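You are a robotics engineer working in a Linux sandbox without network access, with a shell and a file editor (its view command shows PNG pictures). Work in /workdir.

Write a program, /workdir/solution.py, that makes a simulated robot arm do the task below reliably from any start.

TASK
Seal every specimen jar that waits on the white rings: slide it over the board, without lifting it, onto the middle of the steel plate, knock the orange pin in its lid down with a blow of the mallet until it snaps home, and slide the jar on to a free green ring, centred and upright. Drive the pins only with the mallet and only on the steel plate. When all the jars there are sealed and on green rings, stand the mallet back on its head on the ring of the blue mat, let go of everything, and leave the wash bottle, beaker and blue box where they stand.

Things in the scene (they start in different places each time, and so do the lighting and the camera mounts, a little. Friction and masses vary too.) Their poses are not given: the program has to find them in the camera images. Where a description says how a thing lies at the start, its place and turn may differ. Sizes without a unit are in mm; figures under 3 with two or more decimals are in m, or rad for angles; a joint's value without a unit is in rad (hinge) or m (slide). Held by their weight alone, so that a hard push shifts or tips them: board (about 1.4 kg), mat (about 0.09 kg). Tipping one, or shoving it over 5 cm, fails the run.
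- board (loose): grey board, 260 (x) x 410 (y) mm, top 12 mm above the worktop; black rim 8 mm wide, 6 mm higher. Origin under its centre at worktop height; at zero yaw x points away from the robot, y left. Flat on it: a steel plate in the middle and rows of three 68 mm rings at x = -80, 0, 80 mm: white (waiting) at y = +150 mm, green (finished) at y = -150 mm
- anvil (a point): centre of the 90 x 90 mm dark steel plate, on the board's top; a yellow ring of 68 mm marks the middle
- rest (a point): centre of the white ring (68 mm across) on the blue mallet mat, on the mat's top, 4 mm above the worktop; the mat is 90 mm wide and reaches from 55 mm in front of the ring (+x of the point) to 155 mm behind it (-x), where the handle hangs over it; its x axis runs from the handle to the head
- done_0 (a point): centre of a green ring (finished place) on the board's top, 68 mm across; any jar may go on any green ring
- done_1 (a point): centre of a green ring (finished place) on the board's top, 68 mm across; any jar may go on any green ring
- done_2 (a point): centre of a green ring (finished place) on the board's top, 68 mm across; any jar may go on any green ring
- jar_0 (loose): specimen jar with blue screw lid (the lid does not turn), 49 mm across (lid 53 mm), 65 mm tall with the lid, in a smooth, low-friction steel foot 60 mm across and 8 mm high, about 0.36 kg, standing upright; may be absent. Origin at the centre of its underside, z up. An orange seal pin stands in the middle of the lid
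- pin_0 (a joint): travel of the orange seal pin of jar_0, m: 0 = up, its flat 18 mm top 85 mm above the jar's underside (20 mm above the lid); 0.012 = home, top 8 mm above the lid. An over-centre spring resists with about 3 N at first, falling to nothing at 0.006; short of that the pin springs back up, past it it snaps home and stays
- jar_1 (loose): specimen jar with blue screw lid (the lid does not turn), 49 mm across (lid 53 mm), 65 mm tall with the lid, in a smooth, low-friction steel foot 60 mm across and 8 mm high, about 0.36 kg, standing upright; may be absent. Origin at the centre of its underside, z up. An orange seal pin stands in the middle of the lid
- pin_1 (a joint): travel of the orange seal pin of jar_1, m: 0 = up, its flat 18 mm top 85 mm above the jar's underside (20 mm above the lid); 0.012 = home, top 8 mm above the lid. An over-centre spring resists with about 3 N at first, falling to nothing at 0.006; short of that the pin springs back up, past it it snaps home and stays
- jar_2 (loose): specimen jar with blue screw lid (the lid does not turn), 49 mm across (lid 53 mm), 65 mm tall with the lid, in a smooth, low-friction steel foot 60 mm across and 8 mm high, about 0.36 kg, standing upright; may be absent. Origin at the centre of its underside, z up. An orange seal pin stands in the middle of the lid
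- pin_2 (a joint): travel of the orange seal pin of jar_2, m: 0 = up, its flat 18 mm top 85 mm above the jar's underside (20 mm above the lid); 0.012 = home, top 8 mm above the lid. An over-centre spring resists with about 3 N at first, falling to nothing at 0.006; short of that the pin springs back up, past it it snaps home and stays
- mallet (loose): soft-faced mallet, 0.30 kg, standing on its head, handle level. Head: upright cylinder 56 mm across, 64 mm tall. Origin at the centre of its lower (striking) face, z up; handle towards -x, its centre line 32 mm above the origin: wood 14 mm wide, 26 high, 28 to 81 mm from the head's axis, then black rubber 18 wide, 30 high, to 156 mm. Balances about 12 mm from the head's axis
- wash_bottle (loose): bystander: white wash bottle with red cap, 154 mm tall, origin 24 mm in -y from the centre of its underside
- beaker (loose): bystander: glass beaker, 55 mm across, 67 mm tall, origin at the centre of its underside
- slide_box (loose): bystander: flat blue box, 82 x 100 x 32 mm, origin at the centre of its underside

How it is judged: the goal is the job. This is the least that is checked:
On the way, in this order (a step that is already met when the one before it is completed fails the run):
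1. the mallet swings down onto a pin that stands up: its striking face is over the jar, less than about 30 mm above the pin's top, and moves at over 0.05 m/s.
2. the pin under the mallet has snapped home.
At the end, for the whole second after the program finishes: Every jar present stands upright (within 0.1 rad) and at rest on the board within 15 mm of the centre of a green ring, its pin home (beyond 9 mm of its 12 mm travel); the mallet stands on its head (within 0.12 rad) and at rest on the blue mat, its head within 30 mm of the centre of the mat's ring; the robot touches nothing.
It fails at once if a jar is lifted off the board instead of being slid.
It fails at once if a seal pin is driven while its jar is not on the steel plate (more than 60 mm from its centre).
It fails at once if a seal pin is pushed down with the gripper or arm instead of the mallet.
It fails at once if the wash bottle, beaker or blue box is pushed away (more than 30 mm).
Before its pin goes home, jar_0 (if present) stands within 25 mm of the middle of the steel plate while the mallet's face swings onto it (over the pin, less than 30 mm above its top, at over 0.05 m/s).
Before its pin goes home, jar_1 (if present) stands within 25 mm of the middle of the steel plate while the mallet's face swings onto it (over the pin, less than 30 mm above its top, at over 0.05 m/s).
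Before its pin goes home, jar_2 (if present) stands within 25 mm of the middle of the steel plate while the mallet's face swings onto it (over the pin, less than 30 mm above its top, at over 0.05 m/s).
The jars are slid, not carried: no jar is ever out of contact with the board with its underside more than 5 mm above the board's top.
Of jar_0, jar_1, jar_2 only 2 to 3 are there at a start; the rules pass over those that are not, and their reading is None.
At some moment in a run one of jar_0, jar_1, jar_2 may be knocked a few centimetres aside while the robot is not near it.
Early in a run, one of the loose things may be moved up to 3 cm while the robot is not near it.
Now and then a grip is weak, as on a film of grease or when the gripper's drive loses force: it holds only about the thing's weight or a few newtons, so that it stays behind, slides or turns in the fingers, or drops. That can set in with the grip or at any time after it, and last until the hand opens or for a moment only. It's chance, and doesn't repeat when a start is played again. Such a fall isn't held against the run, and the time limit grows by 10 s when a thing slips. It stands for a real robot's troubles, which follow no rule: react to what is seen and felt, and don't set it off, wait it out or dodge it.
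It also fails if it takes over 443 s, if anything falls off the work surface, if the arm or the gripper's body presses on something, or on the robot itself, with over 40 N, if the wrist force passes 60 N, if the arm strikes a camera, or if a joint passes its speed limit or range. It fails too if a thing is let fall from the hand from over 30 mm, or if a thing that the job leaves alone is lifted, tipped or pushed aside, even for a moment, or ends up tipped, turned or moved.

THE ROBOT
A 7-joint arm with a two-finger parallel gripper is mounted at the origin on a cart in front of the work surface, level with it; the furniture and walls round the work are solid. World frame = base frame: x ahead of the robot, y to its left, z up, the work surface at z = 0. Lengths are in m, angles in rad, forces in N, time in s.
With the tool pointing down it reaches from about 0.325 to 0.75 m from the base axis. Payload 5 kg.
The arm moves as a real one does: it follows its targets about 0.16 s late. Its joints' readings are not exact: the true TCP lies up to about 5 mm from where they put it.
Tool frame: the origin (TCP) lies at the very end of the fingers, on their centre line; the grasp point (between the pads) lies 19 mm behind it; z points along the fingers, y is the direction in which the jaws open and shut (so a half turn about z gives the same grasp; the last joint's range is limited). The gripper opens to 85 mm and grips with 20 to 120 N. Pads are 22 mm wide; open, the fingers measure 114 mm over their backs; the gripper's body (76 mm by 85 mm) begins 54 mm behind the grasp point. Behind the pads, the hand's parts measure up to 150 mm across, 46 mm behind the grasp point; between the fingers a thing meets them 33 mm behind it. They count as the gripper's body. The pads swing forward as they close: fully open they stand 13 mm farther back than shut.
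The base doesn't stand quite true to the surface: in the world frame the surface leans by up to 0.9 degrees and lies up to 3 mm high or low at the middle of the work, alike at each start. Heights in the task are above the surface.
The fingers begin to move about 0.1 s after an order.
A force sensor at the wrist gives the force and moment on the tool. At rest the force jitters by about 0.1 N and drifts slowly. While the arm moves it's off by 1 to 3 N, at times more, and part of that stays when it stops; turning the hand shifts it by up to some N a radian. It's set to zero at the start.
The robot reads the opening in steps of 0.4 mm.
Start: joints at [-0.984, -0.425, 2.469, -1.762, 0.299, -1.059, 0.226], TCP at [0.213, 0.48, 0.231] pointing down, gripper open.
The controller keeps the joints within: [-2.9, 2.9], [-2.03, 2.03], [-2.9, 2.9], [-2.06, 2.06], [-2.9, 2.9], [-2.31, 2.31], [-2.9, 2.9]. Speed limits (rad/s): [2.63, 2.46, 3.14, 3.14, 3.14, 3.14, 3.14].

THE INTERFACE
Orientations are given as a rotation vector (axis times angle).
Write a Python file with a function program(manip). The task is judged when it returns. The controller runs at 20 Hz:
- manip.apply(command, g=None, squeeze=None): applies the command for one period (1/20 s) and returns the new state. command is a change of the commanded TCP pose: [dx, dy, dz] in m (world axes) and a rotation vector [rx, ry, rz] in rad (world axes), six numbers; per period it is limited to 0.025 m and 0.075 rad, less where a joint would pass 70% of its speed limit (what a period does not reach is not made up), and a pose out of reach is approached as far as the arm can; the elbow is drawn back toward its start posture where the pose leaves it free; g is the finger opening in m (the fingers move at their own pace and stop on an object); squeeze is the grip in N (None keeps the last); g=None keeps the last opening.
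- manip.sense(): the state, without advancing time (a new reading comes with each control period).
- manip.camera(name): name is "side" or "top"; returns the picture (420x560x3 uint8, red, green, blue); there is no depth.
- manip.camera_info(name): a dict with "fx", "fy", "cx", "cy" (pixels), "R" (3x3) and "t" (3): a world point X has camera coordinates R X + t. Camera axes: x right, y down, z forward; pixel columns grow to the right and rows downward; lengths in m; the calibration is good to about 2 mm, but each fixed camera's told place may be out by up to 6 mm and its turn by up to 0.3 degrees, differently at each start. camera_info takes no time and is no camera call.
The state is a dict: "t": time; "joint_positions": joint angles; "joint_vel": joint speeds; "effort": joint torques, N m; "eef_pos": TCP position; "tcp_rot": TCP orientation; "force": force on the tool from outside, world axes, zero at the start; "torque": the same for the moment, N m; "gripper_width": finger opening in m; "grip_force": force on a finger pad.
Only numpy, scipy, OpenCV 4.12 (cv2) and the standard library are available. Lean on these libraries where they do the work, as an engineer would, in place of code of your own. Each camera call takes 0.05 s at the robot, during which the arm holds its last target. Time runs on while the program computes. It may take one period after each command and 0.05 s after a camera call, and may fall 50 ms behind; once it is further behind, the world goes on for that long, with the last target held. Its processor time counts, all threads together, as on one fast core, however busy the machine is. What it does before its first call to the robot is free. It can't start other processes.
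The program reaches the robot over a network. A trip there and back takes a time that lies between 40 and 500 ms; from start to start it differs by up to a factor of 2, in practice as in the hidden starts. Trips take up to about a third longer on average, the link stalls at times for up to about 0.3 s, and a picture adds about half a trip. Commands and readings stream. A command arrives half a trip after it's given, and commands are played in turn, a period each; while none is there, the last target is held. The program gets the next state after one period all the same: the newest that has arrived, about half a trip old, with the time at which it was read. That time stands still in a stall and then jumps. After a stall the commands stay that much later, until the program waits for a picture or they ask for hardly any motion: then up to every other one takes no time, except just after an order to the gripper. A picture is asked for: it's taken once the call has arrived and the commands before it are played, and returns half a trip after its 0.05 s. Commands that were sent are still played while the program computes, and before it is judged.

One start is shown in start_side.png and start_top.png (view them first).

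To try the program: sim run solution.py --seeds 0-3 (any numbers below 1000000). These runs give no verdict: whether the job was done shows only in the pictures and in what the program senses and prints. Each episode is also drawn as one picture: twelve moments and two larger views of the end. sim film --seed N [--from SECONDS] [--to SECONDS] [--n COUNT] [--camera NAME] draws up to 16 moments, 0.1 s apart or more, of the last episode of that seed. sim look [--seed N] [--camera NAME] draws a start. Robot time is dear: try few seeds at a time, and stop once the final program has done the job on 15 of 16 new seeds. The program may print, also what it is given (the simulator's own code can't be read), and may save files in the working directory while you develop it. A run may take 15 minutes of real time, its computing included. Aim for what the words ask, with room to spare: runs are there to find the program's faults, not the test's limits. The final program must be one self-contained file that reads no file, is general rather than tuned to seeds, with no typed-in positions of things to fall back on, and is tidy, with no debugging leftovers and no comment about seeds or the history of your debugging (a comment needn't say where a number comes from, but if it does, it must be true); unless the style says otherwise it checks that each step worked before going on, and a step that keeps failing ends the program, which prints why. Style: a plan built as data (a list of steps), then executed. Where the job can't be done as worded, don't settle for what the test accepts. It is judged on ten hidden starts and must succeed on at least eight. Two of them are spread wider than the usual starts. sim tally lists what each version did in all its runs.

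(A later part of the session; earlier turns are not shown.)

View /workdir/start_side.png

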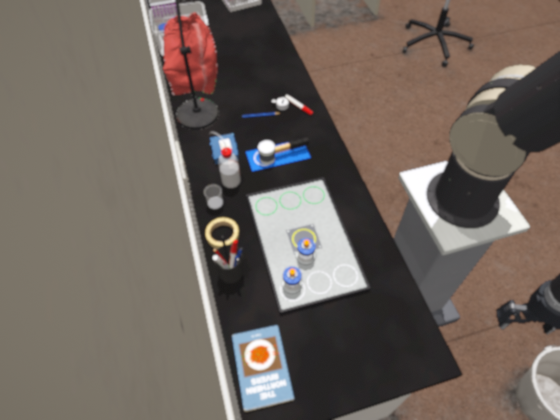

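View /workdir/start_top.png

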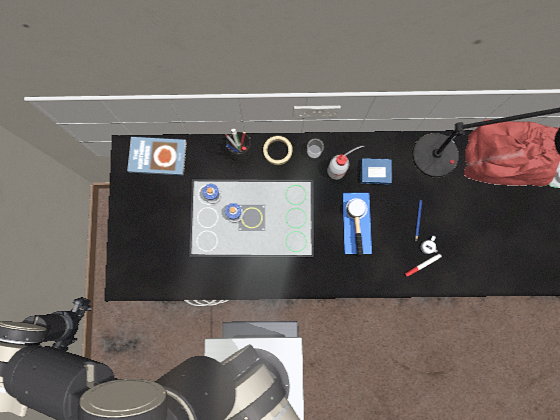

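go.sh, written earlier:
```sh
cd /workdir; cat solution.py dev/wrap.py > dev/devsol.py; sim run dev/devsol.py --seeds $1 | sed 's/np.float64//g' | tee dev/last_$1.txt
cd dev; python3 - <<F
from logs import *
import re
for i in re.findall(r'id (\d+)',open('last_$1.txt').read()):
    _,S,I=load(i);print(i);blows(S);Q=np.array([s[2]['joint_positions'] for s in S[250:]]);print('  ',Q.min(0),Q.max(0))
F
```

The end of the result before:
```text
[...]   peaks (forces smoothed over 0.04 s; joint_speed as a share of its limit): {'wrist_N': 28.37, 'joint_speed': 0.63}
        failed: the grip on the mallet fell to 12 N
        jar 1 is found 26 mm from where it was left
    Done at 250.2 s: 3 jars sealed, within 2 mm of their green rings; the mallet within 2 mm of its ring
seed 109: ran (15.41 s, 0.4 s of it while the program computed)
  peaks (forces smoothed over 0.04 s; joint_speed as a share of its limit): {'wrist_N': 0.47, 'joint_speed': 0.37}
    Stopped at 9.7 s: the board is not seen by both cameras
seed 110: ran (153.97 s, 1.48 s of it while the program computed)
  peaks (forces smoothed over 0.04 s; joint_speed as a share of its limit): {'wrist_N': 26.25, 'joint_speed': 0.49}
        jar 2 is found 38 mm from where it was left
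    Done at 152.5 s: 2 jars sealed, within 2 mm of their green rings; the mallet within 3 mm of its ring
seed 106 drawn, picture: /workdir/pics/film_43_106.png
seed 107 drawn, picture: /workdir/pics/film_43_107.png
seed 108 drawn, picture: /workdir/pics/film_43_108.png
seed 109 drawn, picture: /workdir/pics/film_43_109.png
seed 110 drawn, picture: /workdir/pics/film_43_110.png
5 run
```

```bash
cd /workdir && cat solution.py; grep -A12 'seed 109' dev/f2.txt | head -30; cat dev/wrap.py; ls dev
```

View /workdir/pics/film_43_109.png

```text
"""Seal specimen jars: slide each to the steel plate, strike its pin, slide it to a green ring.

Jars are pushed inside a loose cage of the two fingers, so they always rest on the board.
The mallet is held across its head, where it balances. The arm is very stiff, so the height
of each pin is felt before the blow, and the grip is eased before the mallet is set down.
"""
from collections import Counter
from dataclasses import dataclass
from typing import Callable

import cv2
import numpy as np
from scipy.optimize import least_squares, linear_sum_assignment
from scipy.spatial.transform import Rotation

# ---- The things (m); heights are above the worktop ----
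BOARD_TOP = 0.012
BOARD_HALF = np.array([0.126, 0.201])       # inside the rim
PLATE = np.zeros(2)
GREEN_RINGS = {"far": np.array([0.080, -0.150]), "middle": np.array([0.0, -0.150]),
               "near": np.array([-0.080, -0.150])}
MAT_TOP = 0.004
MAT_HALF = np.array([0.105, 0.045])
MAT_RING = np.array([0.050, 0.0])           # from the middle of the mat
LID_R, FOOT_R = 0.0265, 0.030
LID_TOP = BOARD_TOP + 0.065
PIN_TOP, PIN_HOME = BOARD_TOP + 0.085, BOARD_TOP + 0.073
HEAD_R, HEAD_H = 0.028, 0.064
HANDLE_TOP, HANDLE_END = 0.045, 0.156
BENCH = (np.array([0.53, -0.07]), np.array([0.33, 0.58]))     # centre and half size of the area searched

# ---- The hand (m) ----
OPEN, WIDE, RELEASE, CAGE = 0.085, 0.080, 0.066, 0.054        # openings
FINGER_HALF_WIDTH, FINGER_THICK, KNUCKLE_THICK = 0.0135, 0.0145, 0.033
PAD_STIFFNESS = 32e3                        # N of grip for each m of opening
TRAVEL_Z = 0.140
CAGE_Z = BOARD_TOP + 0.045                  # pads beside the lid, palm clear of the pin
GRIP_HEIGHT = 0.023                         # of the TCP above the held mallet's face
PARK, PARK_YAW = np.array([0.17, -0.52, 0.16]), -0.7          # out of both cameras' view of the work
PARK_ASIDE = np.array([0.0, -0.50, 0.16])   # a second place, should the arm or its shadow be in the way
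INNER_REACH = 0.44                          # travel keeps outside this radius, to spare the elbow

# ---- The work ----
JAR_TOLERANCE, MALLET_TOLERANCE = 0.007, 0.012
CARRY_LOW = 0.056       # of the striking face: a mallet that slips falls clear of the fingers, but not far
CARRY_HIGH = PIN_TOP + 0.033
RESCUE_Z = 0.195        # of the TCP: clear of a mallet that rests on a jar
STRIKE_AHEAD = 0.007    # the head stands this far beyond the pin, which brings its balance point over it
LANE = np.array([-0.082, -0.225])           # on the board: where the mallet enters to pass the near green ring
STAND_OFF = np.array([-0.082, -0.072])      # on the board: where it rises beside the jar
HANDLE_TURN = 0.3                           # rad: keeps its handle away from the waiting jars
BLOW_HEIGHT = 0.040
BLOW_DEPTH = 0.0062     # the arm swings about 3 mm further: past the snap at 6 mm, short of the stop at 12 mm
BLOW_PROFILE = np.array([2, 4, 6, 6, 6, 6, 6, 3]) / 39        # share of the stroke in each period
SQUEEZE, WEAK_SQUEEZE, EASED_SQUEEZE = 20.0, 12.0, 9.0        # N
MAX_FAILURES = 4
PERIOD = 0.05


class StepFailed(Exception):
    """A step did not have its effect; it may be tried again."""


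class Slipped(StepFailed):
    """The grip on the mallet has given way."""


class GiveUp(Exception):
    """The job cannot be finished safely."""


# ---- Plane geometry ----

def unit(angle):
    return np.stack([np.cos(angle), np.sin(angle)], axis=-1)


def turn(points, angle):
    c, s = np.cos(angle), np.sin(angle)
    return np.asarray(points) @ np.array([[c, s], [-s, c]])


def heading(v):
    return np.arctan2(v[1], v[0])


def dist(a, b):
    return np.linalg.norm(np.asarray(a) - b, axis=-1)


def nearest_turn(angle, to, period=np.pi):
    return to + (angle - to + period / 2) % period - period / 2


def in_box(points, half):
    return (np.abs(points) <= half).all(axis=-1)


def grid(centre, half, step):
    nx, ny = (np.broadcast_to(half, 2) / step).astype(int)
    return centre + step * np.stack(np.meshgrid(np.arange(-nx, nx + 1), np.arange(-ny, ny + 1)), axis=-1)


@dataclass
class Pose:
    xy: np.ndarray
    yaw: float

    def world(self, local):
        return self.xy + turn(local, self.yaw)

    def local(self, world):
        return turn(np.asarray(world) - self.xy, -self.yaw)


# ---- Vision ----

def whiteness(rgb):
    return rgb.min(axis=-1) / 255


def blueness(rgb):
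    return (rgb[..., 2] - rgb[..., 0]) / (rgb.sum(axis=-1) + 90)


def warmth(rgb):
    return -blueness(rgb)


def redness(rgb):
    return (rgb[..., 0] - rgb[..., 1:].max(axis=-1)) / (rgb.sum(axis=-1) + 90)


def ramp(value, low, high):
    return np.clip((value - low) / (high - low), 0, 1)


def woodiness(rgb):
    return ramp(warmth(rgb), 0.015, 0.06) * ramp(rgb[..., 0], 60, 110) * (redness(rgb) < 0.12)


def mean_under(image, mask):
    """At every pixel, the mean of the image under the mask centred there."""
    return cv2.filter2D(image.astype(np.float32), -1, mask.astype(np.float32) / mask.sum(),
                        borderType=cv2.BORDER_CONSTANT)


class Camera:
    """A fixed camera and its latest picture, which is read at points of the world."""

    def __init__(self, manip, name):
        self.manip, self.name = manip, name
        info = manip.camera_info(name)
        self.R, self.t = np.array(info["R"], float), np.array(info["t"], float)
        self.focal = np.array([info["fx"], info["fy"]])
        self.centre = np.array([info["cx"], info["cy"]])
        self.eye = -self.R.T @ self.t
        self.gain = np.ones(3, np.float32)
        self.image = None

    def snap(self):
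        self.image = self.manip.camera(self.name).astype(np.float32)

    def register(self, seen, board):
        """Make the board, seen at one pose, come out at the other, and light grey."""
        grey = np.median(self.colours(seen.world(grid(0, BOARD_HALF - 0.01, 0.01)), BOARD_TOP), axis=(0, 1))
        self.gain = (205 / grey).astype(np.float32)
        self.t += self.R[:, :2] @ (seen.xy - board.xy)

    def colours(self, xy, z):
        """Colours at a 2-D array of points on the level plane at height z."""
        p = xy @ self.R[:, :2].T + z * self.R[:, 2] + self.t
        pixels = (self.focal * p[..., :2] / p[..., 2:] + self.centre).astype(np.float32)
        return cv2.remap(self.image, pixels, None, cv2.INTER_LINEAR) * self.gain

    def edges(self, feature, points, normals, z, reach):
        """Where the feature falls most steeply along each normal."""
        s = np.arange(-reach, reach, 0.0005)
        profile = feature(self.colours(points[:, None] + s[:, None] * normals[:, None], z))
        slope = np.gradient(cv2.GaussianBlur(profile, (0, 1), 3), axis=1)
        return points + s[slope.argmin(axis=1), None] * normals

    def search_rectangle(self, feature, half, z):
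        step = 0.006
        xy = grid(*BENCH, step)
        image = feature(self.colours(xy, z))
        offsets = grid(0, np.hypot(*half) + 0.03, step)
        best = (-np.inf, None)
        for yaw in np.arange(-np.pi / 2, np.pi / 2, 0.06):
            local = turn(offsets, -yaw)
            inside = in_box(local, half)
            score = mean_under(image, inside) - mean_under(image, in_box(local, half + 0.015) & ~inside)
            if score.max() > best[0]:
                best = (score.max(), Pose(xy.reshape(-1, 2)[score.argmax()], yaw))
        return best[1]

    def fit_rectangle(self, feature, pose, half, z):
        """Refine a rectangle's pose on its edges; None if too few of them are seen."""
        normals = np.repeat(unit(np.arange(4) * np.pi / 2), 30, axis=0)
        along = np.tile(np.linspace(-0.9, 0.9, 30), 4)[:, None] * turn(normals, np.pi / 2)
        outline = (normals + along) * half
        for reach in (0.020, 0.010):
            found = self.edges(feature, pose.world(outline), turn(normals, pose.yaw), z, reach)
            fit = least_squares(lambda p: ((Pose(p[:2], p[2]).local(found) - outline) * normals).sum(axis=1),
                                [*pose.xy, pose.yaw], loss="cauchy", f_scale=0.002)
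            pose = Pose(fit.x[:2], fit.x[2])
        return pose if np.mean(np.abs(fit.fun) < 0.003) > 0.65 else None

    def fit_circle(self, feature, centre, radius, z):
        """Refine a disc's centre on its edge; also gives the share of the edge that fits."""
        normals = unit(np.linspace(0, 2 * np.pi, 48, endpoint=False))
        for reach in (0.010, 0.006):
            found = self.edges(feature, centre + radius * normals, normals, z, reach)
            fit = least_squares(lambda c: dist(found, c) - radius, centre, loss="cauchy", f_scale=0.002)
            centre = fit.x
        return centre, np.mean(np.abs(fit.fun) < 0.003)

    def rectangle(self, feature, half, z, last):
        return (last and self.fit_rectangle(feature, last, half, z)) or \
            self.fit_rectangle(feature, self.search_rectangle(feature, half, z), half, z)

    def board(self, last=None):
        return self.rectangle(whiteness, BOARD_HALF, BOARD_TOP + 0.003, last)

    def mat(self, last=None):
        return self.rectangle(lambda c: ramp(c[..., 2] - c[..., 0], 20, 130), MAT_HALF, MAT_TOP, last)

    def jars(self, board):
        """Centres of the blue lids over the board that have an orange pin in them."""
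        step, z = 0.002, LID_TOP - 0.004
        xy = grid(board.xy, 0.25, step)
        rgb = self.colours(xy, z)
        blue = ramp(blueness(rgb), 0.04, 0.12)
        r = dist(grid(0, 0.04, step), 0)
        score = mean_under(blue, (r > 0.016) & (r < 0.024)) - mean_under(blue, (r > 0.032) & (r < 0.038))
        pin = cv2.dilate(warmth(rgb).astype(np.float32), (r < 0.016).astype(np.uint8))
        score[(pin < 0.06) | ~in_box(board.local(xy), BOARD_HALF - 0.010)] = 0
        found = []
        while score.max() > 0.4:
            centre = xy.reshape(-1, 2)[score.argmax()]
            score[dist(xy, centre) < 0.045] = 0
            found.append(self.fit_circle(blueness, centre, LID_R, z)[0])
        return found

    def pin_height(self, near):
        """Mean height of a pin's orange above the lid, from the slant at which it is seen."""
        lid, _ = self.fit_circle(blueness, near, LID_R, LID_TOP - 0.004)
        away = lid - self.eye[:2]
        slant = np.linalg.norm(away) / (self.eye[2] - LID_TOP)
        local = grid(np.array([0.005, 0.0]), np.array([0.020, 0.013]), 0.001)
        weight = ramp(warmth(self.colours(Pose(lid, heading(away)).world(local), LID_TOP)), 0.03, 0.2)
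        return np.average(local[..., 0], weights=weight + 1e-9) / slant

    def mallet(self, centre, half, floor):
        """The mallet standing on its head at height floor: a white disc, then wood, then black rubber."""
        step = 0.004
        xy = grid(centre, np.asarray(half) + HANDLE_END, step)
        handle = self.colours(xy, floor + HANDLE_TOP)
        wood, rubber = woodiness(handle), 1 - ramp(handle.max(axis=-1), 110, 170)
        offsets = grid(0, HANDLE_END, step)
        cap = mean_under(ramp(whiteness(self.colours(xy, floor + HEAD_H)), 0.3, 1.0),
                         dist(offsets, 0) < HEAD_R - 0.003) * in_box(xy - centre, half)
        yaws = np.arange(0, 2 * np.pi, 0.1)
        scores = np.array([mean_under(wood, in_box(turn(offsets, -yaw) + [0.057, 0], [0.021, 0.005]))
                           * mean_under(rubber, in_box(turn(offsets, -yaw) + [0.115, 0], [0.030, 0.006]))
                           for yaw in yaws])
        score, yaw = cap * scores.max(axis=0), yaws[scores.argmax(axis=0)]
        while score.max() > 0.2:
            guess = Pose(xy.reshape(-1, 2)[score.argmax()], yaw.flat[score.argmax()])
            score[dist(xy, guess.xy) < 0.012] = 0
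            head, roundness = self.fit_circle(whiteness, guess.xy, HEAD_R, floor + HEAD_H - 0.003)
            if roundness > 0.7:
                near = in_box(guess.local(xy) + [0.060, 0], [0.022, 0.016])
                return Pose(head, heading(head - np.average(xy[near], axis=0, weights=wood[near])))
        return None


# ---- Motion ----

def pointing_down(yaw):
    return Rotation.from_euler("z", yaw) * Rotation.from_euler("x", np.pi)


def easy_yaw(xy):
    """The hand's yaw that puts the last joint in the middle of its range."""
    return heading(xy) + 0.45


class Arm:
    """Moves of the down-pointing hand. pos, rot and yaw are what has been commanded."""

    def __init__(self, manip):
        self.manip = manip
        self.state = manip.sense()
        self.adopt_reading()
        self.yaw = heading(self.rot.apply([1, 0, 0]))
        self.least_grip = 0.0       # a pad force below this means that the mallet is slipping

    def adopt_reading(self):
        self.pos = np.array(self.state["eef_pos"], float)
        self.rot = Rotation.from_rotvec(self.state["tcp_rot"])

    def tick(self, shift=(0, 0, 0), rotation=(0, 0, 0), g=None):
        self.pos = self.pos + shift
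        self.rot = Rotation.from_rotvec(rotation) * self.rot
        self.state = self.manip.apply(np.r_[shift, rotation].astype(float), g, SQUEEZE)
        if self.state["grip_force"] < self.least_grip:
            self.least_grip = 0.0
            raise Slipped(f"the grip on the mallet fell to {self.state['grip_force']:.0f} N")
        return self.state

    def wait_for(self, condition, timeout):
        """Hold still until the condition has held for three readings in a row."""
        end, streak = self.state["t"] + timeout, 0
        while streak < 3 and self.state["t"] < end:
            before = self.state["t"]
            if self.tick()["t"] > before:
                streak = streak + 1 if condition(self.state) else 0
        return streak >= 3

    def pause(self, seconds):
        self.wait_for(lambda state: False, seconds)

    def lift_force(self):
        """The upward force on the hand, averaged over a moment at rest."""
        return np.mean([self.tick()["force"][2] for _ in range(5)])

    def send(self, pos, yaw=None, speed=0.3, keep_out=0.0):
        """Stream a smooth straight move, bent outward where it would pass within keep_out of the base."""
        start, start_yaw = self.pos, self.yaw
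        yaw = start_yaw if yaw is None else yaw
        length = dist(pos, start)
        seconds = np.pi / 2 * max(length / speed, abs(yaw - start_yaw) / 1.0, np.sqrt(length / 0.4), 0.1)
        lean = (self.rot * pointing_down(start_yaw).inv()).as_rotvec()
        n = int(np.ceil(seconds / PERIOD))
        s = (1 - np.cos(np.pi * np.arange(1, n + 1) / n)) / 2
        line = start + s[:, None] * (pos - start)
        radius = dist(line[:, :2], 0)
        limit = np.minimum(keep_out, dist(start[:2], 0) * (1 - s) + dist(pos[:2], 0) * s)
        line[:, :2] *= (np.maximum(radius, limit) / radius)[:, None]
        for share, point in zip(s, line):
            self.yaw = start_yaw + share * (yaw - start_yaw)
            rot = Rotation.from_rotvec((1 - share) * lean) * pointing_down(self.yaw)
            self.tick(point - self.pos, (rot * self.rot.inv()).as_rotvec())

    def settle(self):
< truncated lines 347-619 >
...            self.disturbed = True
        for k, xy in enumerate(seen):
            if k not in match.values() and len(self.jars) < len(GREEN_RINGS):
                self.jars.append(Jar(f"jar {len(self.jars) + 1}", xy))
                self.disturbed = True
        return hidden

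    def read_pins(self):
        doubtful = [jar for jar in self.jars if jar.struck and not jar.sealed and jar is not self.perch]
        if doubtful:
            self.side.snap()
        for jar in doubtful:
            jar.sealed = self.side.pin_height(jar.xy) < 0.0105

    def behind(self, xy):
        """A place close to xy where the hand does not hide it from the side camera."""
        return xy + 0.07 * unit(heading(xy - self.side.eye[:2]))

    def confirm_jars(self, jar, within):
        """With the arm close by, make sure that the jar and its neighbours have stayed put."""
        self.side.snap()
        away = unit(heading(jar.xy - self.side.eye[:2]))
        in_view = [xy for xy in self.side.jars(self.board)
                   if dist(xy, jar.xy) < within and (xy - jar.xy) @ away < 0.03]
        if not any(dist(xy, jar.xy) < 0.009 for xy in in_view) or \
                any(dist(self.others(), xy).min() > 0.009 for xy in in_view):
            raise StepFailed("a jar is no longer where it was seen")

    def confirm_mallet(self, floor):
        """The same for the mallet; if the side camera cannot make it out, the top camera's word stands."""
        self.side.snap()
        head, roundness = self.side.fit_circle(whiteness, self.mallet.xy, HEAD_R, floor + HEAD_H - 0.003)
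        if roundness < 0.6 or dist(head, self.mallet.xy) > 0.012:
            seen = self.side.mallet(self.mallet.xy, 0.05, floor)
            if seen and dist(seen.xy, self.mallet.xy) > 0.012:
                raise StepFailed("the mallet is no longer where it was seen")

    # -- Jars --

    def enter(self, jar, yaw, opening):
        """Lower the open fingers round the jar's lid."""
        self.parked = False
        self.arm.tick(g=opening)
        self.arm.send(self.point(self.behind(jar.xy), TRAVEL_Z), yaw, 0.35, INNER_REACH)
        self.confirm_jars(jar, within=0.12)
        self.arm.move(self.point(jar.xy, TRAVEL_Z))
        self.arm.move(self.arm.at_height(CAGE_Z), speed=0.12)

    def cage(self):
        if not self.arm.set_fingers(CAGE):
            raise StepFailed("the fingers did not close round the lid")

    def turn_hand(self, yaw, opening):
        """Turn with the fingers clear of the lid; touching it, they would drag the jar sideways."""
        self.arm.set_fingers(opening)
        self.arm.move(self.arm.pos, yaw)

    def leave(self, jar):
        """Let go and look; gives how far the jar is seen from where the hand had it."""
        jar.xy = left_at = self.arm.state["eef_pos"][:2] - self.offset
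        self.arm.set_fingers(RELEASE)
        self.look(moved=jar)
        return jar.xy - left_at

    def gauge(self, jar, poses):
        """Centre a jar under the hand from two sides: where it is then seen ties the cameras to the arm."""
        self.enter(jar, poses[0].yaw, OPEN)
        self.cage()
        self.turn_hand(poses[1].yaw, OPEN)
        self.cage()
        error = self.leave(jar)
        if np.linalg.norm(error) > 0.018:
            raise StepFailed("the jar is not where the hand left it")
        self.offset = self.offset - error
        self.gauged = True

    def slide(self, jar, place):
        if self.is_at(jar, place):
            return
        arm = self.arm
        opening, poses = slide_route(jar.xy, self.board.world(place), self.others(jar), self.board)
        self.enter(jar, poses[0].yaw, opening)
        for leg_end in poses[2::2]:
            if abs(leg_end.yaw - arm.yaw) > 0.01:
                self.turn_hand(leg_end.yaw, RELEASE)
            self.cage()
            arm.move(self.point(leg_end.xy, CAGE_Z), speed=0.08)
        jaws = unit(arm.yaw + np.pi / 2)
        error = self.leave(jar)
        if np.linalg.norm(error) < 0.015:
            self.offset = self.offset - 0.6 * jaws * (error @ jaws)
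        if not self.is_at(jar, place):
            raise StepFailed(f"the jar stands {1000 * dist(jar.xy, self.board.world(place)):.0f} mm off")

    # -- The mallet --

    def take_mallet(self):
        arm, mallet = self.arm, self.mallet
        floor = PIN_HOME if self.perch else self.floor_at(mallet.xy)
        hover = RESCUE_Z if self.perch else TRAVEL_Z
        turns = np.array([0.0, 0.3, -0.3, 0.6, -0.6])
        rows = np.c_[np.tile(mallet.xy, (len(turns), 1)), mallet.yaw + turns]
        gaps = np.minimum(finger_gap(rows, OPEN, [] if self.perch else self.others(), KNUCKLE_THICK), 0.01)
        if gaps.max() < -0.008:
            raise GiveUp("there is no room for the fingers beside the mallet")
        to_turn = nearest_turn(self.mat.yaw - mallet.yaw, 0.0, 2 * np.pi)
        yaw = nearest_turn(mallet.yaw + turns[gaps.argmax()], easy_yaw(mallet.xy) - to_turn / 2)
        self.grip_turn = yaw - (self.mat.yaw - to_turn)

        self.parked = False
        arm.tick(g=OPEN)
        arm.send(self.point(self.behind(mallet.xy), hover), yaw, 0.35, INNER_REACH)
        self.confirm_mallet(floor)
        arm.move(self.point(mallet.xy, hover))
        arm.move(arm.at_height(floor + GRIP_HEIGHT + (0.006 if self.perch else 0)), speed=0.12)
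        empty = arm.lift_force()
        arm.tick(g=CAGE)
        if not arm.wait_for(lambda s: abs(s["gripper_width"] - 2 * HEAD_R) < 0.002 and s["grip_force"] > 1, 2.5):
            raise StepFailed("the fingers did not close on the mallet's head")
        self.holding, arm.least_grip = True, WEAK_SQUEEZE
        arm.move(arm.pos + [0, 0, 0.010], speed=0.05)
        weight = empty - arm.lift_force()
        if weight < 1.8:
            raise Slipped(f"the mallet stayed behind: the hand bears only {weight:.1f} N")

    def held_pose(self):
        return Pose(self.arm.pos[:2] - self.offset, self.arm.yaw - self.grip_turn)

    def carry(self, goal):
        """Take the mallet to the goal: low down if there is a free way, so that a fall does no harm."""
        start = self.held_pose()
        by_lane = [Pose(self.board.world(LANE), self.board.yaw + HANDLE_TURN), goal]
        low = next((poses for poses in ([goal], by_lane) if mallet_fits([start] + poses, self.others())), None)
        z = RESCUE_Z if self.perch else GRIP_HEIGHT + (CARRY_LOW if low else CARRY_HIGH)
        self.arm.send(self.arm.at_height(z), speed=0.15)
        for pose in low or [goal]:
            self.arm.send(self.point(pose.xy, z), pose.yaw + self.grip_turn, 0.2, 0.0 if low else INNER_REACH)

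    def strike(self, jar):
        arm = self.arm
        beside = Pose(self.board.world(STAND_OFF), self.board.yaw + HANDLE_TURN)
        self.carry(beside)
        self.confirm_jars(jar, within=0.04)
        high, on_pin = CARRY_HIGH + GRIP_HEIGHT, PIN_TOP + GRIP_HEIGHT
        may_be_home, jar.struck = jar.struck, True
        arm.send(arm.at_height(high), speed=0.2)
        arm.move(self.point(jar.xy + STRIKE_AHEAD * unit(beside.yaw), high), speed=0.2)
        if may_be_home:
            arm.ease_grip()     # a pin that is home is rigid
        free = arm.lift_force()
        contact = arm.feel_down(on_pin - (0.022 if may_be_home else 0.012), speed=0.008, lead=0.0027, push=1.1)
        if contact is None:
            raise StepFailed("no pin is felt under the mallet")
        jar.sealed = may_be_home and arm.wait_for(lambda s: s["force"][2] > free + 6, 1.2)
        arm.tick(g=CAGE)
        if not jar.sealed:
            arm.move(arm.at_height(contact + BLOW_HEIGHT), speed=0.1)
            for share in np.r_[BLOW_PROFILE, np.zeros(6)]:
                arm.tick((0, 0, -share * (BLOW_HEIGHT + BLOW_DEPTH)))
        arm.move(arm.at_height(high), speed=0.15)
        arm.send(self.point(beside.xy, high), speed=0.2)

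    def let_go(self, clear_height):
        self.holding, self.arm.least_grip = False, 0.0
        self.let_go_at = self.held_pose().xy
        self.arm.set_fingers(WIDE)
        self.arm.send(self.arm.at_height(clear_height))
        self.look()

    def return_mallet(self):
        arm = self.arm
        self.carry(Pose(self.mat.world(MAT_RING), self.mat.yaw))
        standing = MAT_TOP + GRIP_HEIGHT
        arm.move(arm.at_height(standing + 0.018), speed=0.1)
        arm.ease_grip()
        contact = arm.feel_down(standing - 0.012, speed=0.015, lead=0.006, push=2.0)
        if contact is None:
            raise Slipped("the mat is not felt under the mallet")
        self.let_go(TRAVEL_Z)
        if self.mallet_error() > MALLET_TOLERANCE:
            raise StepFailed(f"the mallet stands {1000 * self.mallet_error():.0f} mm off its ring")

    def check_seal(self, jar):
        if not jar.sealed:
            raise StepFailed("the pin still stands up")

    def abandon_grip(self):
        """Stand a slipping mallet on what is under it, if it is still between the fingers, and let go."""
        arm = self.arm
        arm.least_grip = 0.0
        arm.settle()
        arm.pause(0.5)
        xy = self.held_pose().xy
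        to_jar = dist(self.others(), xy).min()
        if arm.state["grip_force"] > 1:
            if 0.015 < to_jar < HEAD_R + FOOT_R and arm.pos[2] > PIN_HOME:
                arm.least_grip = 1.0    # half over a jar it would topple: it is carried back instead
                return
            arm.ease_grip()
            support = PIN_TOP if to_jar <= 0.015 else self.floor_at(xy)
            arm.move(arm.at_height(min(arm.pos[2], support + GRIP_HEIGHT)), speed=0.06)
        self.let_go(RESCUE_Z if to_jar < 0.12 else TRAVEL_Z)

    def recover(self, failure):
        """After a failed step: unless the mallet is firmly held, let go and look afresh."""
        if isinstance(failure, Slipped):
            self.abandon_grip()
        elif not self.holding and not self.parked:
            self.arm.set_fingers(max(self.arm.state["gripper_width"], RELEASE))
            self.arm.send(self.arm.at_height(RESCUE_Z if self.perch else TRAVEL_Z))
            self.look()


# ---- The plan ----

@dataclass
class Step:
    title: str
    action: Callable
    args: tuple = ()


def build_plan(job):
    """The steps from the scene as last seen to the finished job; a stray mallet is put right first."""
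    take = Step("take the mallet", job.take_mallet)
    put_back = Step("stand the mallet on its ring", job.return_mallet)
    waiting = sorted((jar for jar in job.jars if not jar.sealed), key=lambda jar: dist(jar.xy, job.board.xy))
    if job.holding:
        return [put_back]
    if job.mallet_error() > (0.050 if waiting else MALLET_TOLERANCE):
        return [take, put_back]
    plan = []
    if waiting and not job.gauged:
        room, jar, poses = gauging_spot(job.jars, job.board)
        if room > 0:
            plan += [Step(f"gauge the cameras on {jar.name}", job.gauge, (jar, poses))]

    free = list(GREEN_RINGS)

    def to_ring(jar, name):
        free.remove(name)
        step = Step(f"slide {jar.name} to the {name} green ring", job.slide, (jar, GREEN_RINGS[name]))
        return [] if jar.sealed and job.is_at(jar, GREEN_RINGS[name]) else [step]

    def ring_distance(jar, name):
        return dist(jar.xy, job.board.world(GREEN_RINGS[name]))

    sealed = [jar for jar in job.jars if jar.sealed]
    for jar in sorted(sealed, key=lambda jar: min(ring_distance(jar, name) for name in GREEN_RINGS)):
        nearest = min(free, key=lambda name: ring_distance(jar, name))
        plan += to_ring(jar, nearest if ring_distance(jar, nearest) < 0.08 else free[0])
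    for jar in waiting:
        plan += [Step(f"slide {jar.name} to the plate", job.slide, (jar, PLATE)),
                 take,
                 Step(f"strike the pin of {jar.name}", job.strike, (jar,)),
                 put_back,
                 Step(f"check the pin of {jar.name}", job.check_seal, (jar,)),
                 *to_ring(jar, free[0])]
    return plan


def execute(job):
    """Run the plan; build it anew when a step fails or something has been moved."""
    failures = Counter()
    while plan := build_plan(job):
        job.disturbed = False
        for step in plan:
            print(f"{job.arm.state['t']:5.1f} s: {step.title}")
            try:
                step.action(*step.args)
            except StepFailed as why:
                print(f"    failed: {why}")
                failures[step.title] += 1
                if failures[step.title] >= MAX_FAILURES:
                    raise GiveUp(f"'{step.title}' keeps failing: {why}")
                job.recover(why)
                break
            del failures[step.title]
            if job.disturbed:
                break


def program(manip):
    job = Job(manip)
    try:
        job.prepare()
        execute(job)
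    except GiveUp as why:
        print(f"Stopped at {job.arm.state['t']:.1f} s: {why}")
    else:
        rings = job.board.world(list(GREEN_RINGS.values()))
        worst = max(dist(rings, jar.xy).min() for jar in job.jars)
        print(f"Done at {job.arm.state['t']:.1f} s: {len(job.jars)} jars sealed, within {1000 * worst:.0f} mm of "
              f"their green rings; the mallet within {1000 * job.mallet_error():.0f} mm of its ring")
seed 109: ran (15.41 s, 0.4 s of it while the program computed)
  peaks (forces smoothed over 0.04 s; joint_speed as a share of its limit): {'wrist_N': 0.47, 'joint_speed': 0.37}
  printed:
    Stopped at 9.7 s: the board is not seen by both cameras
seed 110: ran (153.97 s, 1.48 s of it while the program computed)
  peaks (forces smoothed over 0.04 s; joint_speed as a share of its limit): {'wrist_N': 26.25, 'joint_speed': 0.49}
  printed:
     11.9 s: gauge the cameras on jar 1
     27.4 s: slide jar 1 to the plate
     40.0 s: take the mallet
     47.1 s: strike the pin of jar 1
     62.8 s: stand the mallet on its ring
        jar 2 is found 38 mm from where it was left
--
seed 109 drawn, picture: /workdir/pics/film_43_109.png
seed 110 drawn, picture: /workdir/pics/film_43_110.png
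5 run

_program=program
class _Rec:
    def __init__(s,m):
        import os
        s.m=m;s.id=int(m.camera_info('top')['t'][2]*1e7);s.f=open('/workdir/dev/data/run_%d.pkl'%s.id,'wb');print('id',s.id)
        s.put(('info',{c:m.camera_info(c) for c in('top','side')}))
    def put(s,x):
        import pickle
        pickle.dump(x,s.f);s.f.flush()
    def apply(s,c,g=None,squeeze=None):
        r=s.m.apply(c,g,squeeze);s.put(('s',c,g,r));return r
    def camera(s,n):
        r=s.m.camera(n);s.put(('im',n,s.m.sense()['t'],r));return r
    def sense(s):return s.m.sense()
    def camera_info(s,n):return s.m.camera_info(n)
def program(m): _program(_Rec(m))
a.png
arm.py
b.png
branch.py
data
devinj.py
devsol.py
e3.py
ed.py
exp3.py
f1.txt
f2.txt
fitc.py
fitkin.py
go.sh
grab.py
inject.py
last_2-5.txt
last_6-9.txt
logs.py
map.py
map2.py
p1_vision.py
p2_arm.py
probe1.py
probe2.py
reach.py
rect.py
sides.png
solution_dev.py
stress.py
sw2.py
switch.py
t.py
tops.png
tv.py
wrap.py
```

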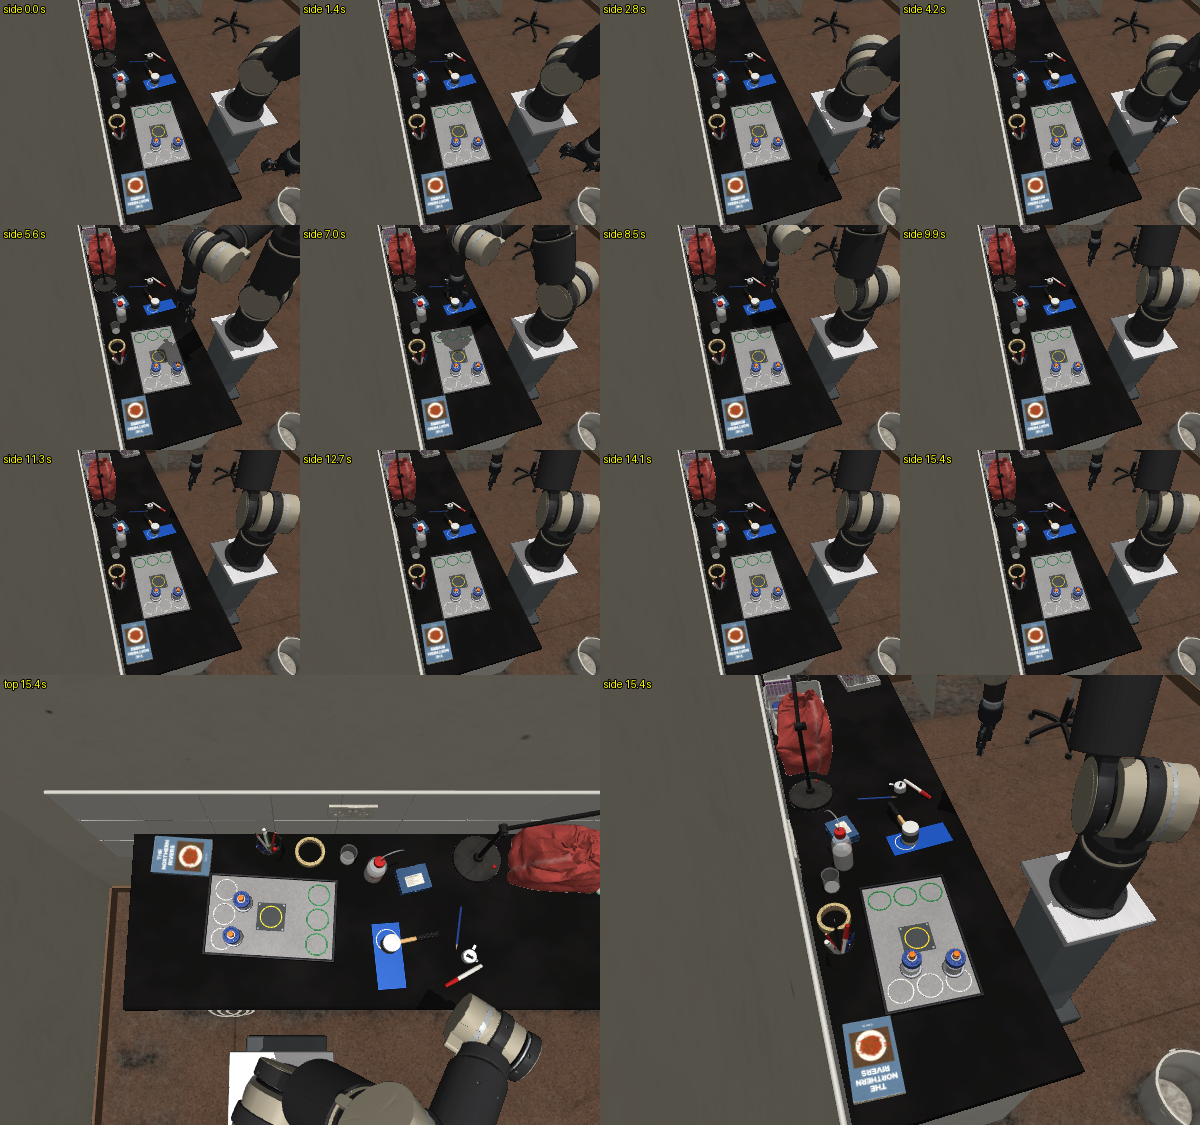

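```bash
cd /workdir && sed -n 344,625p solution.py
```

```bash
cd /workdir && cat dev/grab.py dev/tv.py dev/go.sh dev/ed.py dev/logs.py; ls dev/data; sim look --help; sim run --help
```

```text
            self.tick(point - self.pos, (rot * self.rot.inv()).as_rotvec())

    def settle(self):
        """Wait until the arm is where it was sent; make up what the controller left out."""
        goal = self.pos

        def arrived(state):
            twist = (Rotation.from_rotvec(state["tcp_rot"]) * self.rot.inv()).magnitude()
            return dist(state["eef_pos"], goal) < 0.0015 and twist < 0.012

        for _ in range(3):
            if self.wait_for(arrived, 2.2):
                return
            self.adopt_reading()
            self.send(goal, speed=0.1)
        raise GiveUp(f"the arm cannot reach {np.round(goal, 3)}")

    def move(self, pos, yaw=None, speed=0.3):
        self.send(pos, yaw, speed)
        self.settle()

    def at_height(self, z):
        return np.r_[self.pos[:2], z]

    def set_fingers(self, opening):
        self.tick(g=opening)
        return self.wait_for(lambda s: abs(s["gripper_width"] - opening) < 0.001, 2.5)

    def ease_grip(self):
        """Loosen the grip until it acts as a slip clutch against anything rigid."""
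        self.least_grip = min(self.least_grip, 1.0)
        opening = self.state["gripper_width"] - 0.0002
        for _ in range(4):
            excess = self.state["grip_force"] - EASED_SQUEEZE
            if excess < 4:
                break
            opening += excess / PAD_STIFFNESS
            self.tick(g=opening)
            self.pause(1.0)

    def feel_down(self, lowest, speed, lead, push):
        """Sink until something pushes back with that force and give its height; None if nothing is met.

        The command never runs more than lead ahead of the reading, whatever the network's delay.
        """
        heights, forces = [], [self.lift_force()] * 10
        end = self.state["t"] + 25
        while self.state["eef_pos"][2] > lowest + 0.001 and self.state["t"] < end:
            floor = max(lowest, self.state["eef_pos"][2] - lead)
            state = self.tick((0, 0, -np.clip(self.pos[2] - floor, 0, speed * PERIOD)))
            heights.append(state["eef_pos"][2])
            forces.append(state["force"][2])
            if min(forces[-3:]) > np.median(forces[-20:-3]) + push:
                return heights[-3:][0]
        return None


# ---- Routes ----

def sweep(poses):
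    """Closely spaced (x, y, yaw) rows along a list of poses."""
    rows = [np.r_[pose.xy, pose.yaw] for pose in poses]
    return np.vstack([np.linspace(a, b, 2 + int(max(dist(a[:2], b[:2]) / 0.005, abs(a[2] - b[2]) / 0.12)))
                      for a, b in zip(rows, rows[1:])])


def gap_to_lids(rows, low, high, jars):
    """Per (x, y, yaw) row, the gap from a box in that frame to the nearest of the jars' lids."""
    gap = np.full(len(rows), 1.0)
    forward = unit(rows[:, 2])
    for jar in jars:
        offset = jar - rows[:, :2]
        local = np.c_[(offset * forward).sum(axis=1), (offset * turn(forward, np.pi / 2)).sum(axis=1)]
        gap = np.minimum(gap, dist(local, np.clip(local, low, high)) - LID_R)
    return gap


def finger_gap(rows, opening, jars, thickness=FINGER_THICK):
    half = np.array([FINGER_HALF_WIDTH, opening / 2 + thickness])
    return gap_to_lids(rows, -half, half, jars)


def rubbing(poses, others):
    """How much the moving jar and the fingers crowd the other jars along the way."""
    rows = sweep(poses)
    gaps = [finger_gap(rows, RELEASE, others)] + [dist(rows[:, :2], other) - 2 * FOOT_R for other in others]
    return np.maximum(0.004 - np.array(gaps), 0).sum()


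def best_entry(xy, push_yaw, others):
    """Cost, margin, yaw and opening with which to lower the fingers round a jar."""
    yaws = push_yaw + np.linspace(-1.5, 1.5, 13)
    rows = np.c_[np.tile(xy, (len(yaws), 1)), yaws]
    turning = 0.04 * np.sqrt(np.abs(yaws - push_yaw)) \
        + [10 * rubbing([Pose(xy, yaw), Pose(xy, push_yaw)], others) for yaw in yaws]
    options = []
    for opening in (OPEN, 0.078, 0.072, RELEASE):
        margins = np.minimum(opening / 2 - LID_R, finger_gap(rows, opening, others))
        costs = turning + 8 * (0.016 - margins) + 100 * np.maximum(0.008 - margins, 0)
        options += zip(costs, margins, yaws, [opening] * len(yaws))
    return min(options)


def slide_route(start, goal, others, board):
    """Opening and hand poses that push a jar to the goal, the jaws always along the way."""
    def rate(points):
        poses = []
        for a, b in zip(points, points[1:]):
            yaw = nearest_turn(heading(b - a) + np.pi / 2, poses[-1].yaw if poses else 0.0)
            poses += [Pose(a, yaw), Pose(b, yaw)]
        cost, margin, entry_yaw, opening = best_entry(start, poses[0].yaw, others)
        cost += dist(points[:-1], np.array(points[1:])).sum() + 0.04 * len(poses) + 10 * rubbing(poses, others)
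        return cost, margin, opening, [Pose(start, entry_yaw)] + poses

    options = [rate([start, goal])]
    if options[0][0] > dist(start, goal) + 0.16:
        corners = board.world(grid(0, BOARD_HALF - FOOT_R - 0.010, 0.028).reshape(-1, 2))
        options += [rate([start, corner, goal]) for corner in corners
                    if min(dist(corner, start), dist(corner, goal)) > 0.02
                    and dist(corner, start) + dist(corner, goal) < dist(start, goal) + 0.2]
    _, margin, opening, poses = min(options, key=lambda option: option[0])
    if margin < 0.003:
        raise GiveUp("there is no room for the fingers beside the jar")
    yaws = [pose.yaw for pose in poses]
    middle = (min(yaws) + max(yaws)) / 2
    half_turns = nearest_turn(middle, easy_yaw((start + goal) / 2)) - middle
    return opening, [Pose(pose.xy, pose.yaw + half_turns) for pose in poses]


def gauging_spot(jars, board):
    """Room, jar and hand poses for closing on one jar from two sides, a quarter turn apart."""
    options = []
    for jar in jars:
        others = [other.xy for other in jars if other is not jar]
        to_rim = (BOARD_HALF - np.abs(board.local(jar.xy))).min() - FOOT_R
        for swivel in np.linspace(-1.5, 1.5, 13):
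            poses = [Pose(jar.xy, easy_yaw(jar.xy) + swivel + side * np.pi / 4) for side in (-1, 1)]
            gaps = finger_gap(sweep(poses), OPEN, others)
            room = min(gaps[0] - 0.008, gaps.min(), to_rim - 0.008, 0.01)
            options.append((room - 0.01 * dist(jar.xy, board.xy) - 0.001 * abs(swivel), room, jar, poses))
    return max(options, key=lambda option: option[0])[1:]


def mallet_fits(poses, jars):
    """Whether mallet and fingers can follow the poses low down, between the jars."""
    rows = sweep(poses)
    gaps = [gap_to_lids(rows, [-HANDLE_END, -0.009], [0, 0.009], jars), finger_gap(rows, 2 * HEAD_R, jars),
            *(dist(rows[:, :2], jar) - HEAD_R - LID_R for jar in jars)]
    return np.min(gaps) > 0.008 and dist(rows[:, :2], 0).min() > 0.37


# ---- The job ----

@dataclass(eq=False)
class Jar:
    name: str
    xy: np.ndarray
    struck: bool = False
    sealed: bool = False


class Job:
    """What is known of the scene, in the top camera's frame, and the steps that change it."""

    def __init__(self, manip):
        self.arm = Arm(manip)
        self.top, self.side = Camera(manip, "top"), Camera(manip, "side")
        self.board = self.mat = self.mallet = None
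        self.jars = []
        self.offset = np.zeros(2)       # from the top camera's frame to the arm's
        self.gauged = False
        self.grip_turn = 0.0            # the hand's yaw less the held mallet's
        self.holding = False
        self.let_go_at = None
        self.perch = None               # the jar on which the mallet has come to rest, if any
        self.parked = False
        self.disturbed = False

    def point(self, xy, z):
        return np.r_[xy + self.offset, z]

    def others(self, jar=None):
        return [other.xy for other in self.jars if other is not jar]

    def is_at(self, jar, place):
        return dist(jar.xy, self.board.world(place)) < JAR_TOLERANCE

    def mallet_error(self):
        return dist(self.mallet.xy, self.mat.world(MAT_RING))

    def floor_at(self, xy):
        if in_box(self.board.local(xy), BOARD_HALF + HEAD_R):
            return BOARD_TOP
        return MAT_TOP if in_box(self.mat.local(xy), MAT_HALF + 0.01) else 0.0

    # -- Looking --

    def prepare(self):
        """Swing the shoulder forward (in the start posture joint 1 meets its stop near the mat), and survey."""
        arm = self.arm
        for _ in range(3):
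            arm.send(np.array([0.25, 0.35, 0.40]), -1.0)
            arm.move(np.array([0.55, -0.10, 0.30]), 0.5)
            if arm.state["joint_positions"][1] > 0.2:
                break
        else:
            raise GiveUp("the shoulder did not swing forward")
        self.park()
        self.survey()
        self.look()
        if len(self.jars) < 2:
            raise GiveUp("fewer than two jars are seen")

    def survey(self):
        """Bring the cameras into agreement on the board, seen by both while it lies still."""
        for _ in range(3):
            boards = []
            for camera in (self.top, self.side, self.top):
                camera.snap()
                boards.append(camera.board(boards[-1] if boards else None))
            before, from_side, self.board = boards
            if all(boards) and dist(before.xy, self.board.xy) < 0.002:
                self.top.register(self.board, self.board)
                self.side.register(from_side, self.board)
                self.offset = 0.4 * (from_side.xy - self.board.xy)
                return
        raise GiveUp("the board is not seen by both cameras")

    def park(self):
        if not self.parked:
            self.arm.send(self.arm.at_height(max(self.arm.pos[2], TRAVEL_Z)))
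            self.arm.send(PARK, PARK_YAW, 0.35, INNER_REACH)
            self.parked = True

    def look(self, moved=None):
        """Park the arm and find everything again; only the jar moved is expected somewhere new."""
        self.park()
        for attempt in range(4):
            if attempt == 2:
                self.arm.move(PARK_ASIDE)
            self.top.snap()
            missing = self.read_scene(moved)
            if not missing:
                self.read_pins()
                self.arm.settle()
                return
        raise GiveUp(f"{missing} is not seen")

    def read_scene(self, moved):
        """Update everything from the top picture; names what could not be found, if anything."""
        board, mat = self.top.board(self.board), self.top.mat(self.mat)
        if board is None or mat is None:
            return "the board" if board is None else "the mat"
        self.board, self.mat = board, mat
        hidden = self.match_jars(self.top.jars(board), moved)
        self.perch = hidden[0] if hidden else None
        if hidden:
            self.mallet = self.top.mallet(self.perch.xy, 0.035, PIN_HOME)
            return None if self.mallet and len(hidden) == 1 else f"{hidden[-1].name}, upright on the board,"
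        self.mallet = self.top.mallet(mat.world(MAT_RING), 0.06, MAT_TOP)
        if self.mallet is None and self.let_go_at is not None:
            fallen = self.top.mallet(self.let_go_at, 0.2, MAT_TOP)
            self.mallet = fallen and self.top.mallet(fallen.xy, 0.02, self.floor_at(fallen.xy))
        return None if self.mallet else "the mallet, standing on its head,"

    def match_jars(self, seen, moved):
        """Give each known jar its new place and take in any new ones; returns the jars not seen."""
        distances = np.reshape([[dist(xy, jar.xy) for xy in seen] for jar in self.jars], (len(self.jars), len(seen)))
        match = dict(zip(*linear_sum_assignment(distances ** 2)))
        hidden = [jar for i, jar in enumerate(self.jars) if i not in match]
        for i, k in match.items():
            jar = self.jars[i]
            jar.xy = seen[k]
            if jar is not moved and distances[i, k] > JAR_TOLERANCE:
                print(f"    {jar.name} is found {1000 * distances[i, k]:.0f} mm from where it was left")
                self.disturbed = True
        for k, xy in enumerate(seen):
            if k not in match.values() and len(self.jars) < len(GREEN_RINGS):
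                self.jars.append(Jar(f"jar {len(self.jars) + 1}", xy))
                self.disturbed = True
        return hidden
```

```text
import numpy as np, pickle, os
def program(m):
    o={'info':{c:m.camera_info(c) for c in('top','side')},'top':m.camera('top'),'side':m.camera('side')}
    o['t']=m.sense()['t'];print(o['t'])
    pickle.dump(o,open('/workdir/dev/data/start_%d.pkl'%int(o['info']['top']['t'][2]*1e7),'wb'))
import sys;sys.path.insert(0,'/workdir')
from solution import *
from rect import D
import time
np.set_printoptions(precision=1,suppress=True,linewidth=200)
class M:
    def __init__(s,d):s.d=d
    def camera_info(s,n):return s.d['info'][n]
    def camera(s,n):return s.d[n]
for d in D:
    t=time.time();T,S=[Camera(M(d),c) for c in('top','side')];T.snap();S.snap()
    b,bs=T.board(),S.board();T.register(b,b);S.register(bs,b);m=T.mat();j=T.jars(b);js=S.jars(b)
    ml=T.mallet(m.world(MAT_RING),.05,MAT_TOP);t1=time.time();g=T.mallet(*BENCH,MAT_TOP);mls=S.mallet(ml.xy,.05,MAT_TOP);t2=time.time()
    print(len(j),len(js),g and round(dist(g.xy,ml.xy)*1e3),mls and (mls.xy-ml.xy)*1e3,[round(S.pin_height(y)*1e3,1).item() for y in j],round(t1-t,2),round(t2-t1,2),end=' ')
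    j.sort(key=lambda x:dist(x,b.xy))
    for i in range(len(j)):
        t=time.time();o,P=slide_route(j[i],b.xy,j[i+1:],b);o2,P2=slide_route(b.xy,b.world(list(GREEN_RINGS.values())[i]),j[i+1:],b)
        print('|',o,len(P),round(P[0].yaw-P[1].yaw,2),o2,len(P2),round(P2[0].yaw-P2[1].yaw,2),round(time.time()-t,1),end='')
    print()
cd /workdir; cat solution.py dev/wrap.py > dev/devsol.py; sim run dev/devsol.py --seeds $1 | sed 's/np.float64//g' | tee dev/last_$1.txt
cd dev; python3 - <<F
from logs import *
import re
for i in re.findall(r'id (\d+)',open('last_$1.txt').read()):
    _,S,I=load(i);print(i);blows(S);Q=np.array([s[2]['joint_positions'] for s in S[250:]]);print('  ',Q.min(0),Q.max(0))
F
s=open('/workdir/solution.py').read()
def rep(a,b):
    global s
    assert s.count(a)==1,(s.count(a),a)
    s=s.replace(a,b)
def between(a,b,new):
    global s
    i=s.index(a);j=s.index(b,i);s=s[:i]+new+s[j:]
def save(): open('/workdir/solution.py','w').write(s)
import pickle,numpy as np
np.set_printoptions(precision=2,suppress=True,linewidth=200)
def load(i):
    f=open(f'/workdir/dev/data/run_{i}.pkl','rb');L=[]
    try:
        while 1:L.append(pickle.load(f))
    except Exception:pass
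    return L[0][1],[x[1:] for x in L if x[0]=='s'],[x[1:] for x in L if x[0]=='im']
def blows(S):
    z=np.array([s[2]['eef_pos'][2] for s in S]);t=np.array([s[2]['t'] for s in S]);c=np.array([s[0][2] for s in S]);F=np.array([s[2]['force'][2] for s in S])
    for i in range(3,len(S)-30):
        if S[i-1][1]==0.0 and c[i]<-.002:
            z0=z[i-2]-.040;zz=z[i:i+30]-z0;tt=t[i:i+30];k=np.argmax(zz<0)
            print('blow at %.1f depth %.1f speed %.3f Fmax %.1f'%(t[i],-zz.min()*1e3,(zz[k-1]-zz[k])/(tt[k]-tt[k-1]),F[i:i+30].max()-F[i]))
def blows(S,v=False):
    z=np.array([s[2]['eef_pos'][2] for s in S]);t=np.array([s[2]['t'] for s in S]);c=np.array([s[0][2] for s in S]);F=np.array([s[2]['force'][2] for s in S])
    for i in range(3,len(S)-30):
        if abs(c[i]+2*.0462/39)<1e-7:
            j=i-100+np.argmax([F[n:n+3].min()-np.median(F[n-10:n]) if abs(z[n]-z[n-5])<.003 else 0 for n in range(i-100,i-15)])
            z0=z[j];zz=z[i:i+35]-z0;tt=t[i:i+35];k=np.argmax(zz<0)
            print('  blow at %.1f depth %.1f speed %.3f Fmax %.1f'%(t[i],-zz.min()*1e3,(zz[k-1]-zz[k+1])/(tt[k+1]-tt[k-1]),F[i:i+30].max()-F[i]))
            if v:print(np.round(zz*1e3,1),c[i:i+14]*1e3)
e3.pkl
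kin.pkl
probe2.pkl
run_16075558.pkl
run_16080330.pkl
run_16149811.pkl
run_16239161.pkl
run_16299845.pkl
run_16366417.pkl
run_16399412.pkl
run_16442618.pkl
run_16458937.pkl
run_16468152.pkl
run_16472785.pkl
start_16066413.pkl
start_16075558.pkl
start_16080330.pkl
start_16121806.pkl
start_16149811.pkl
start_16239161.pkl
start_16284071.pkl
start_16299845.pkl
start_16366417.pkl
start_16399412.pkl
start_16439589.pkl
start_16442618.pkl
start_16458937.pkl
start_16464743.pkl
start_16468152.pkl
start_16472785.pkl
usage: sim look [-h] [--seed SEED] [--camera CAMERA]

options:
  -h, --help       show this help message and exit
  --seed SEED
  --camera CAMERA
usage: sim run [-h] [--seeds SEEDS] [--film] program

positional arguments:
  program

options:
  -h, --help     show this help message and exit
  --seeds SEEDS
  --film
```

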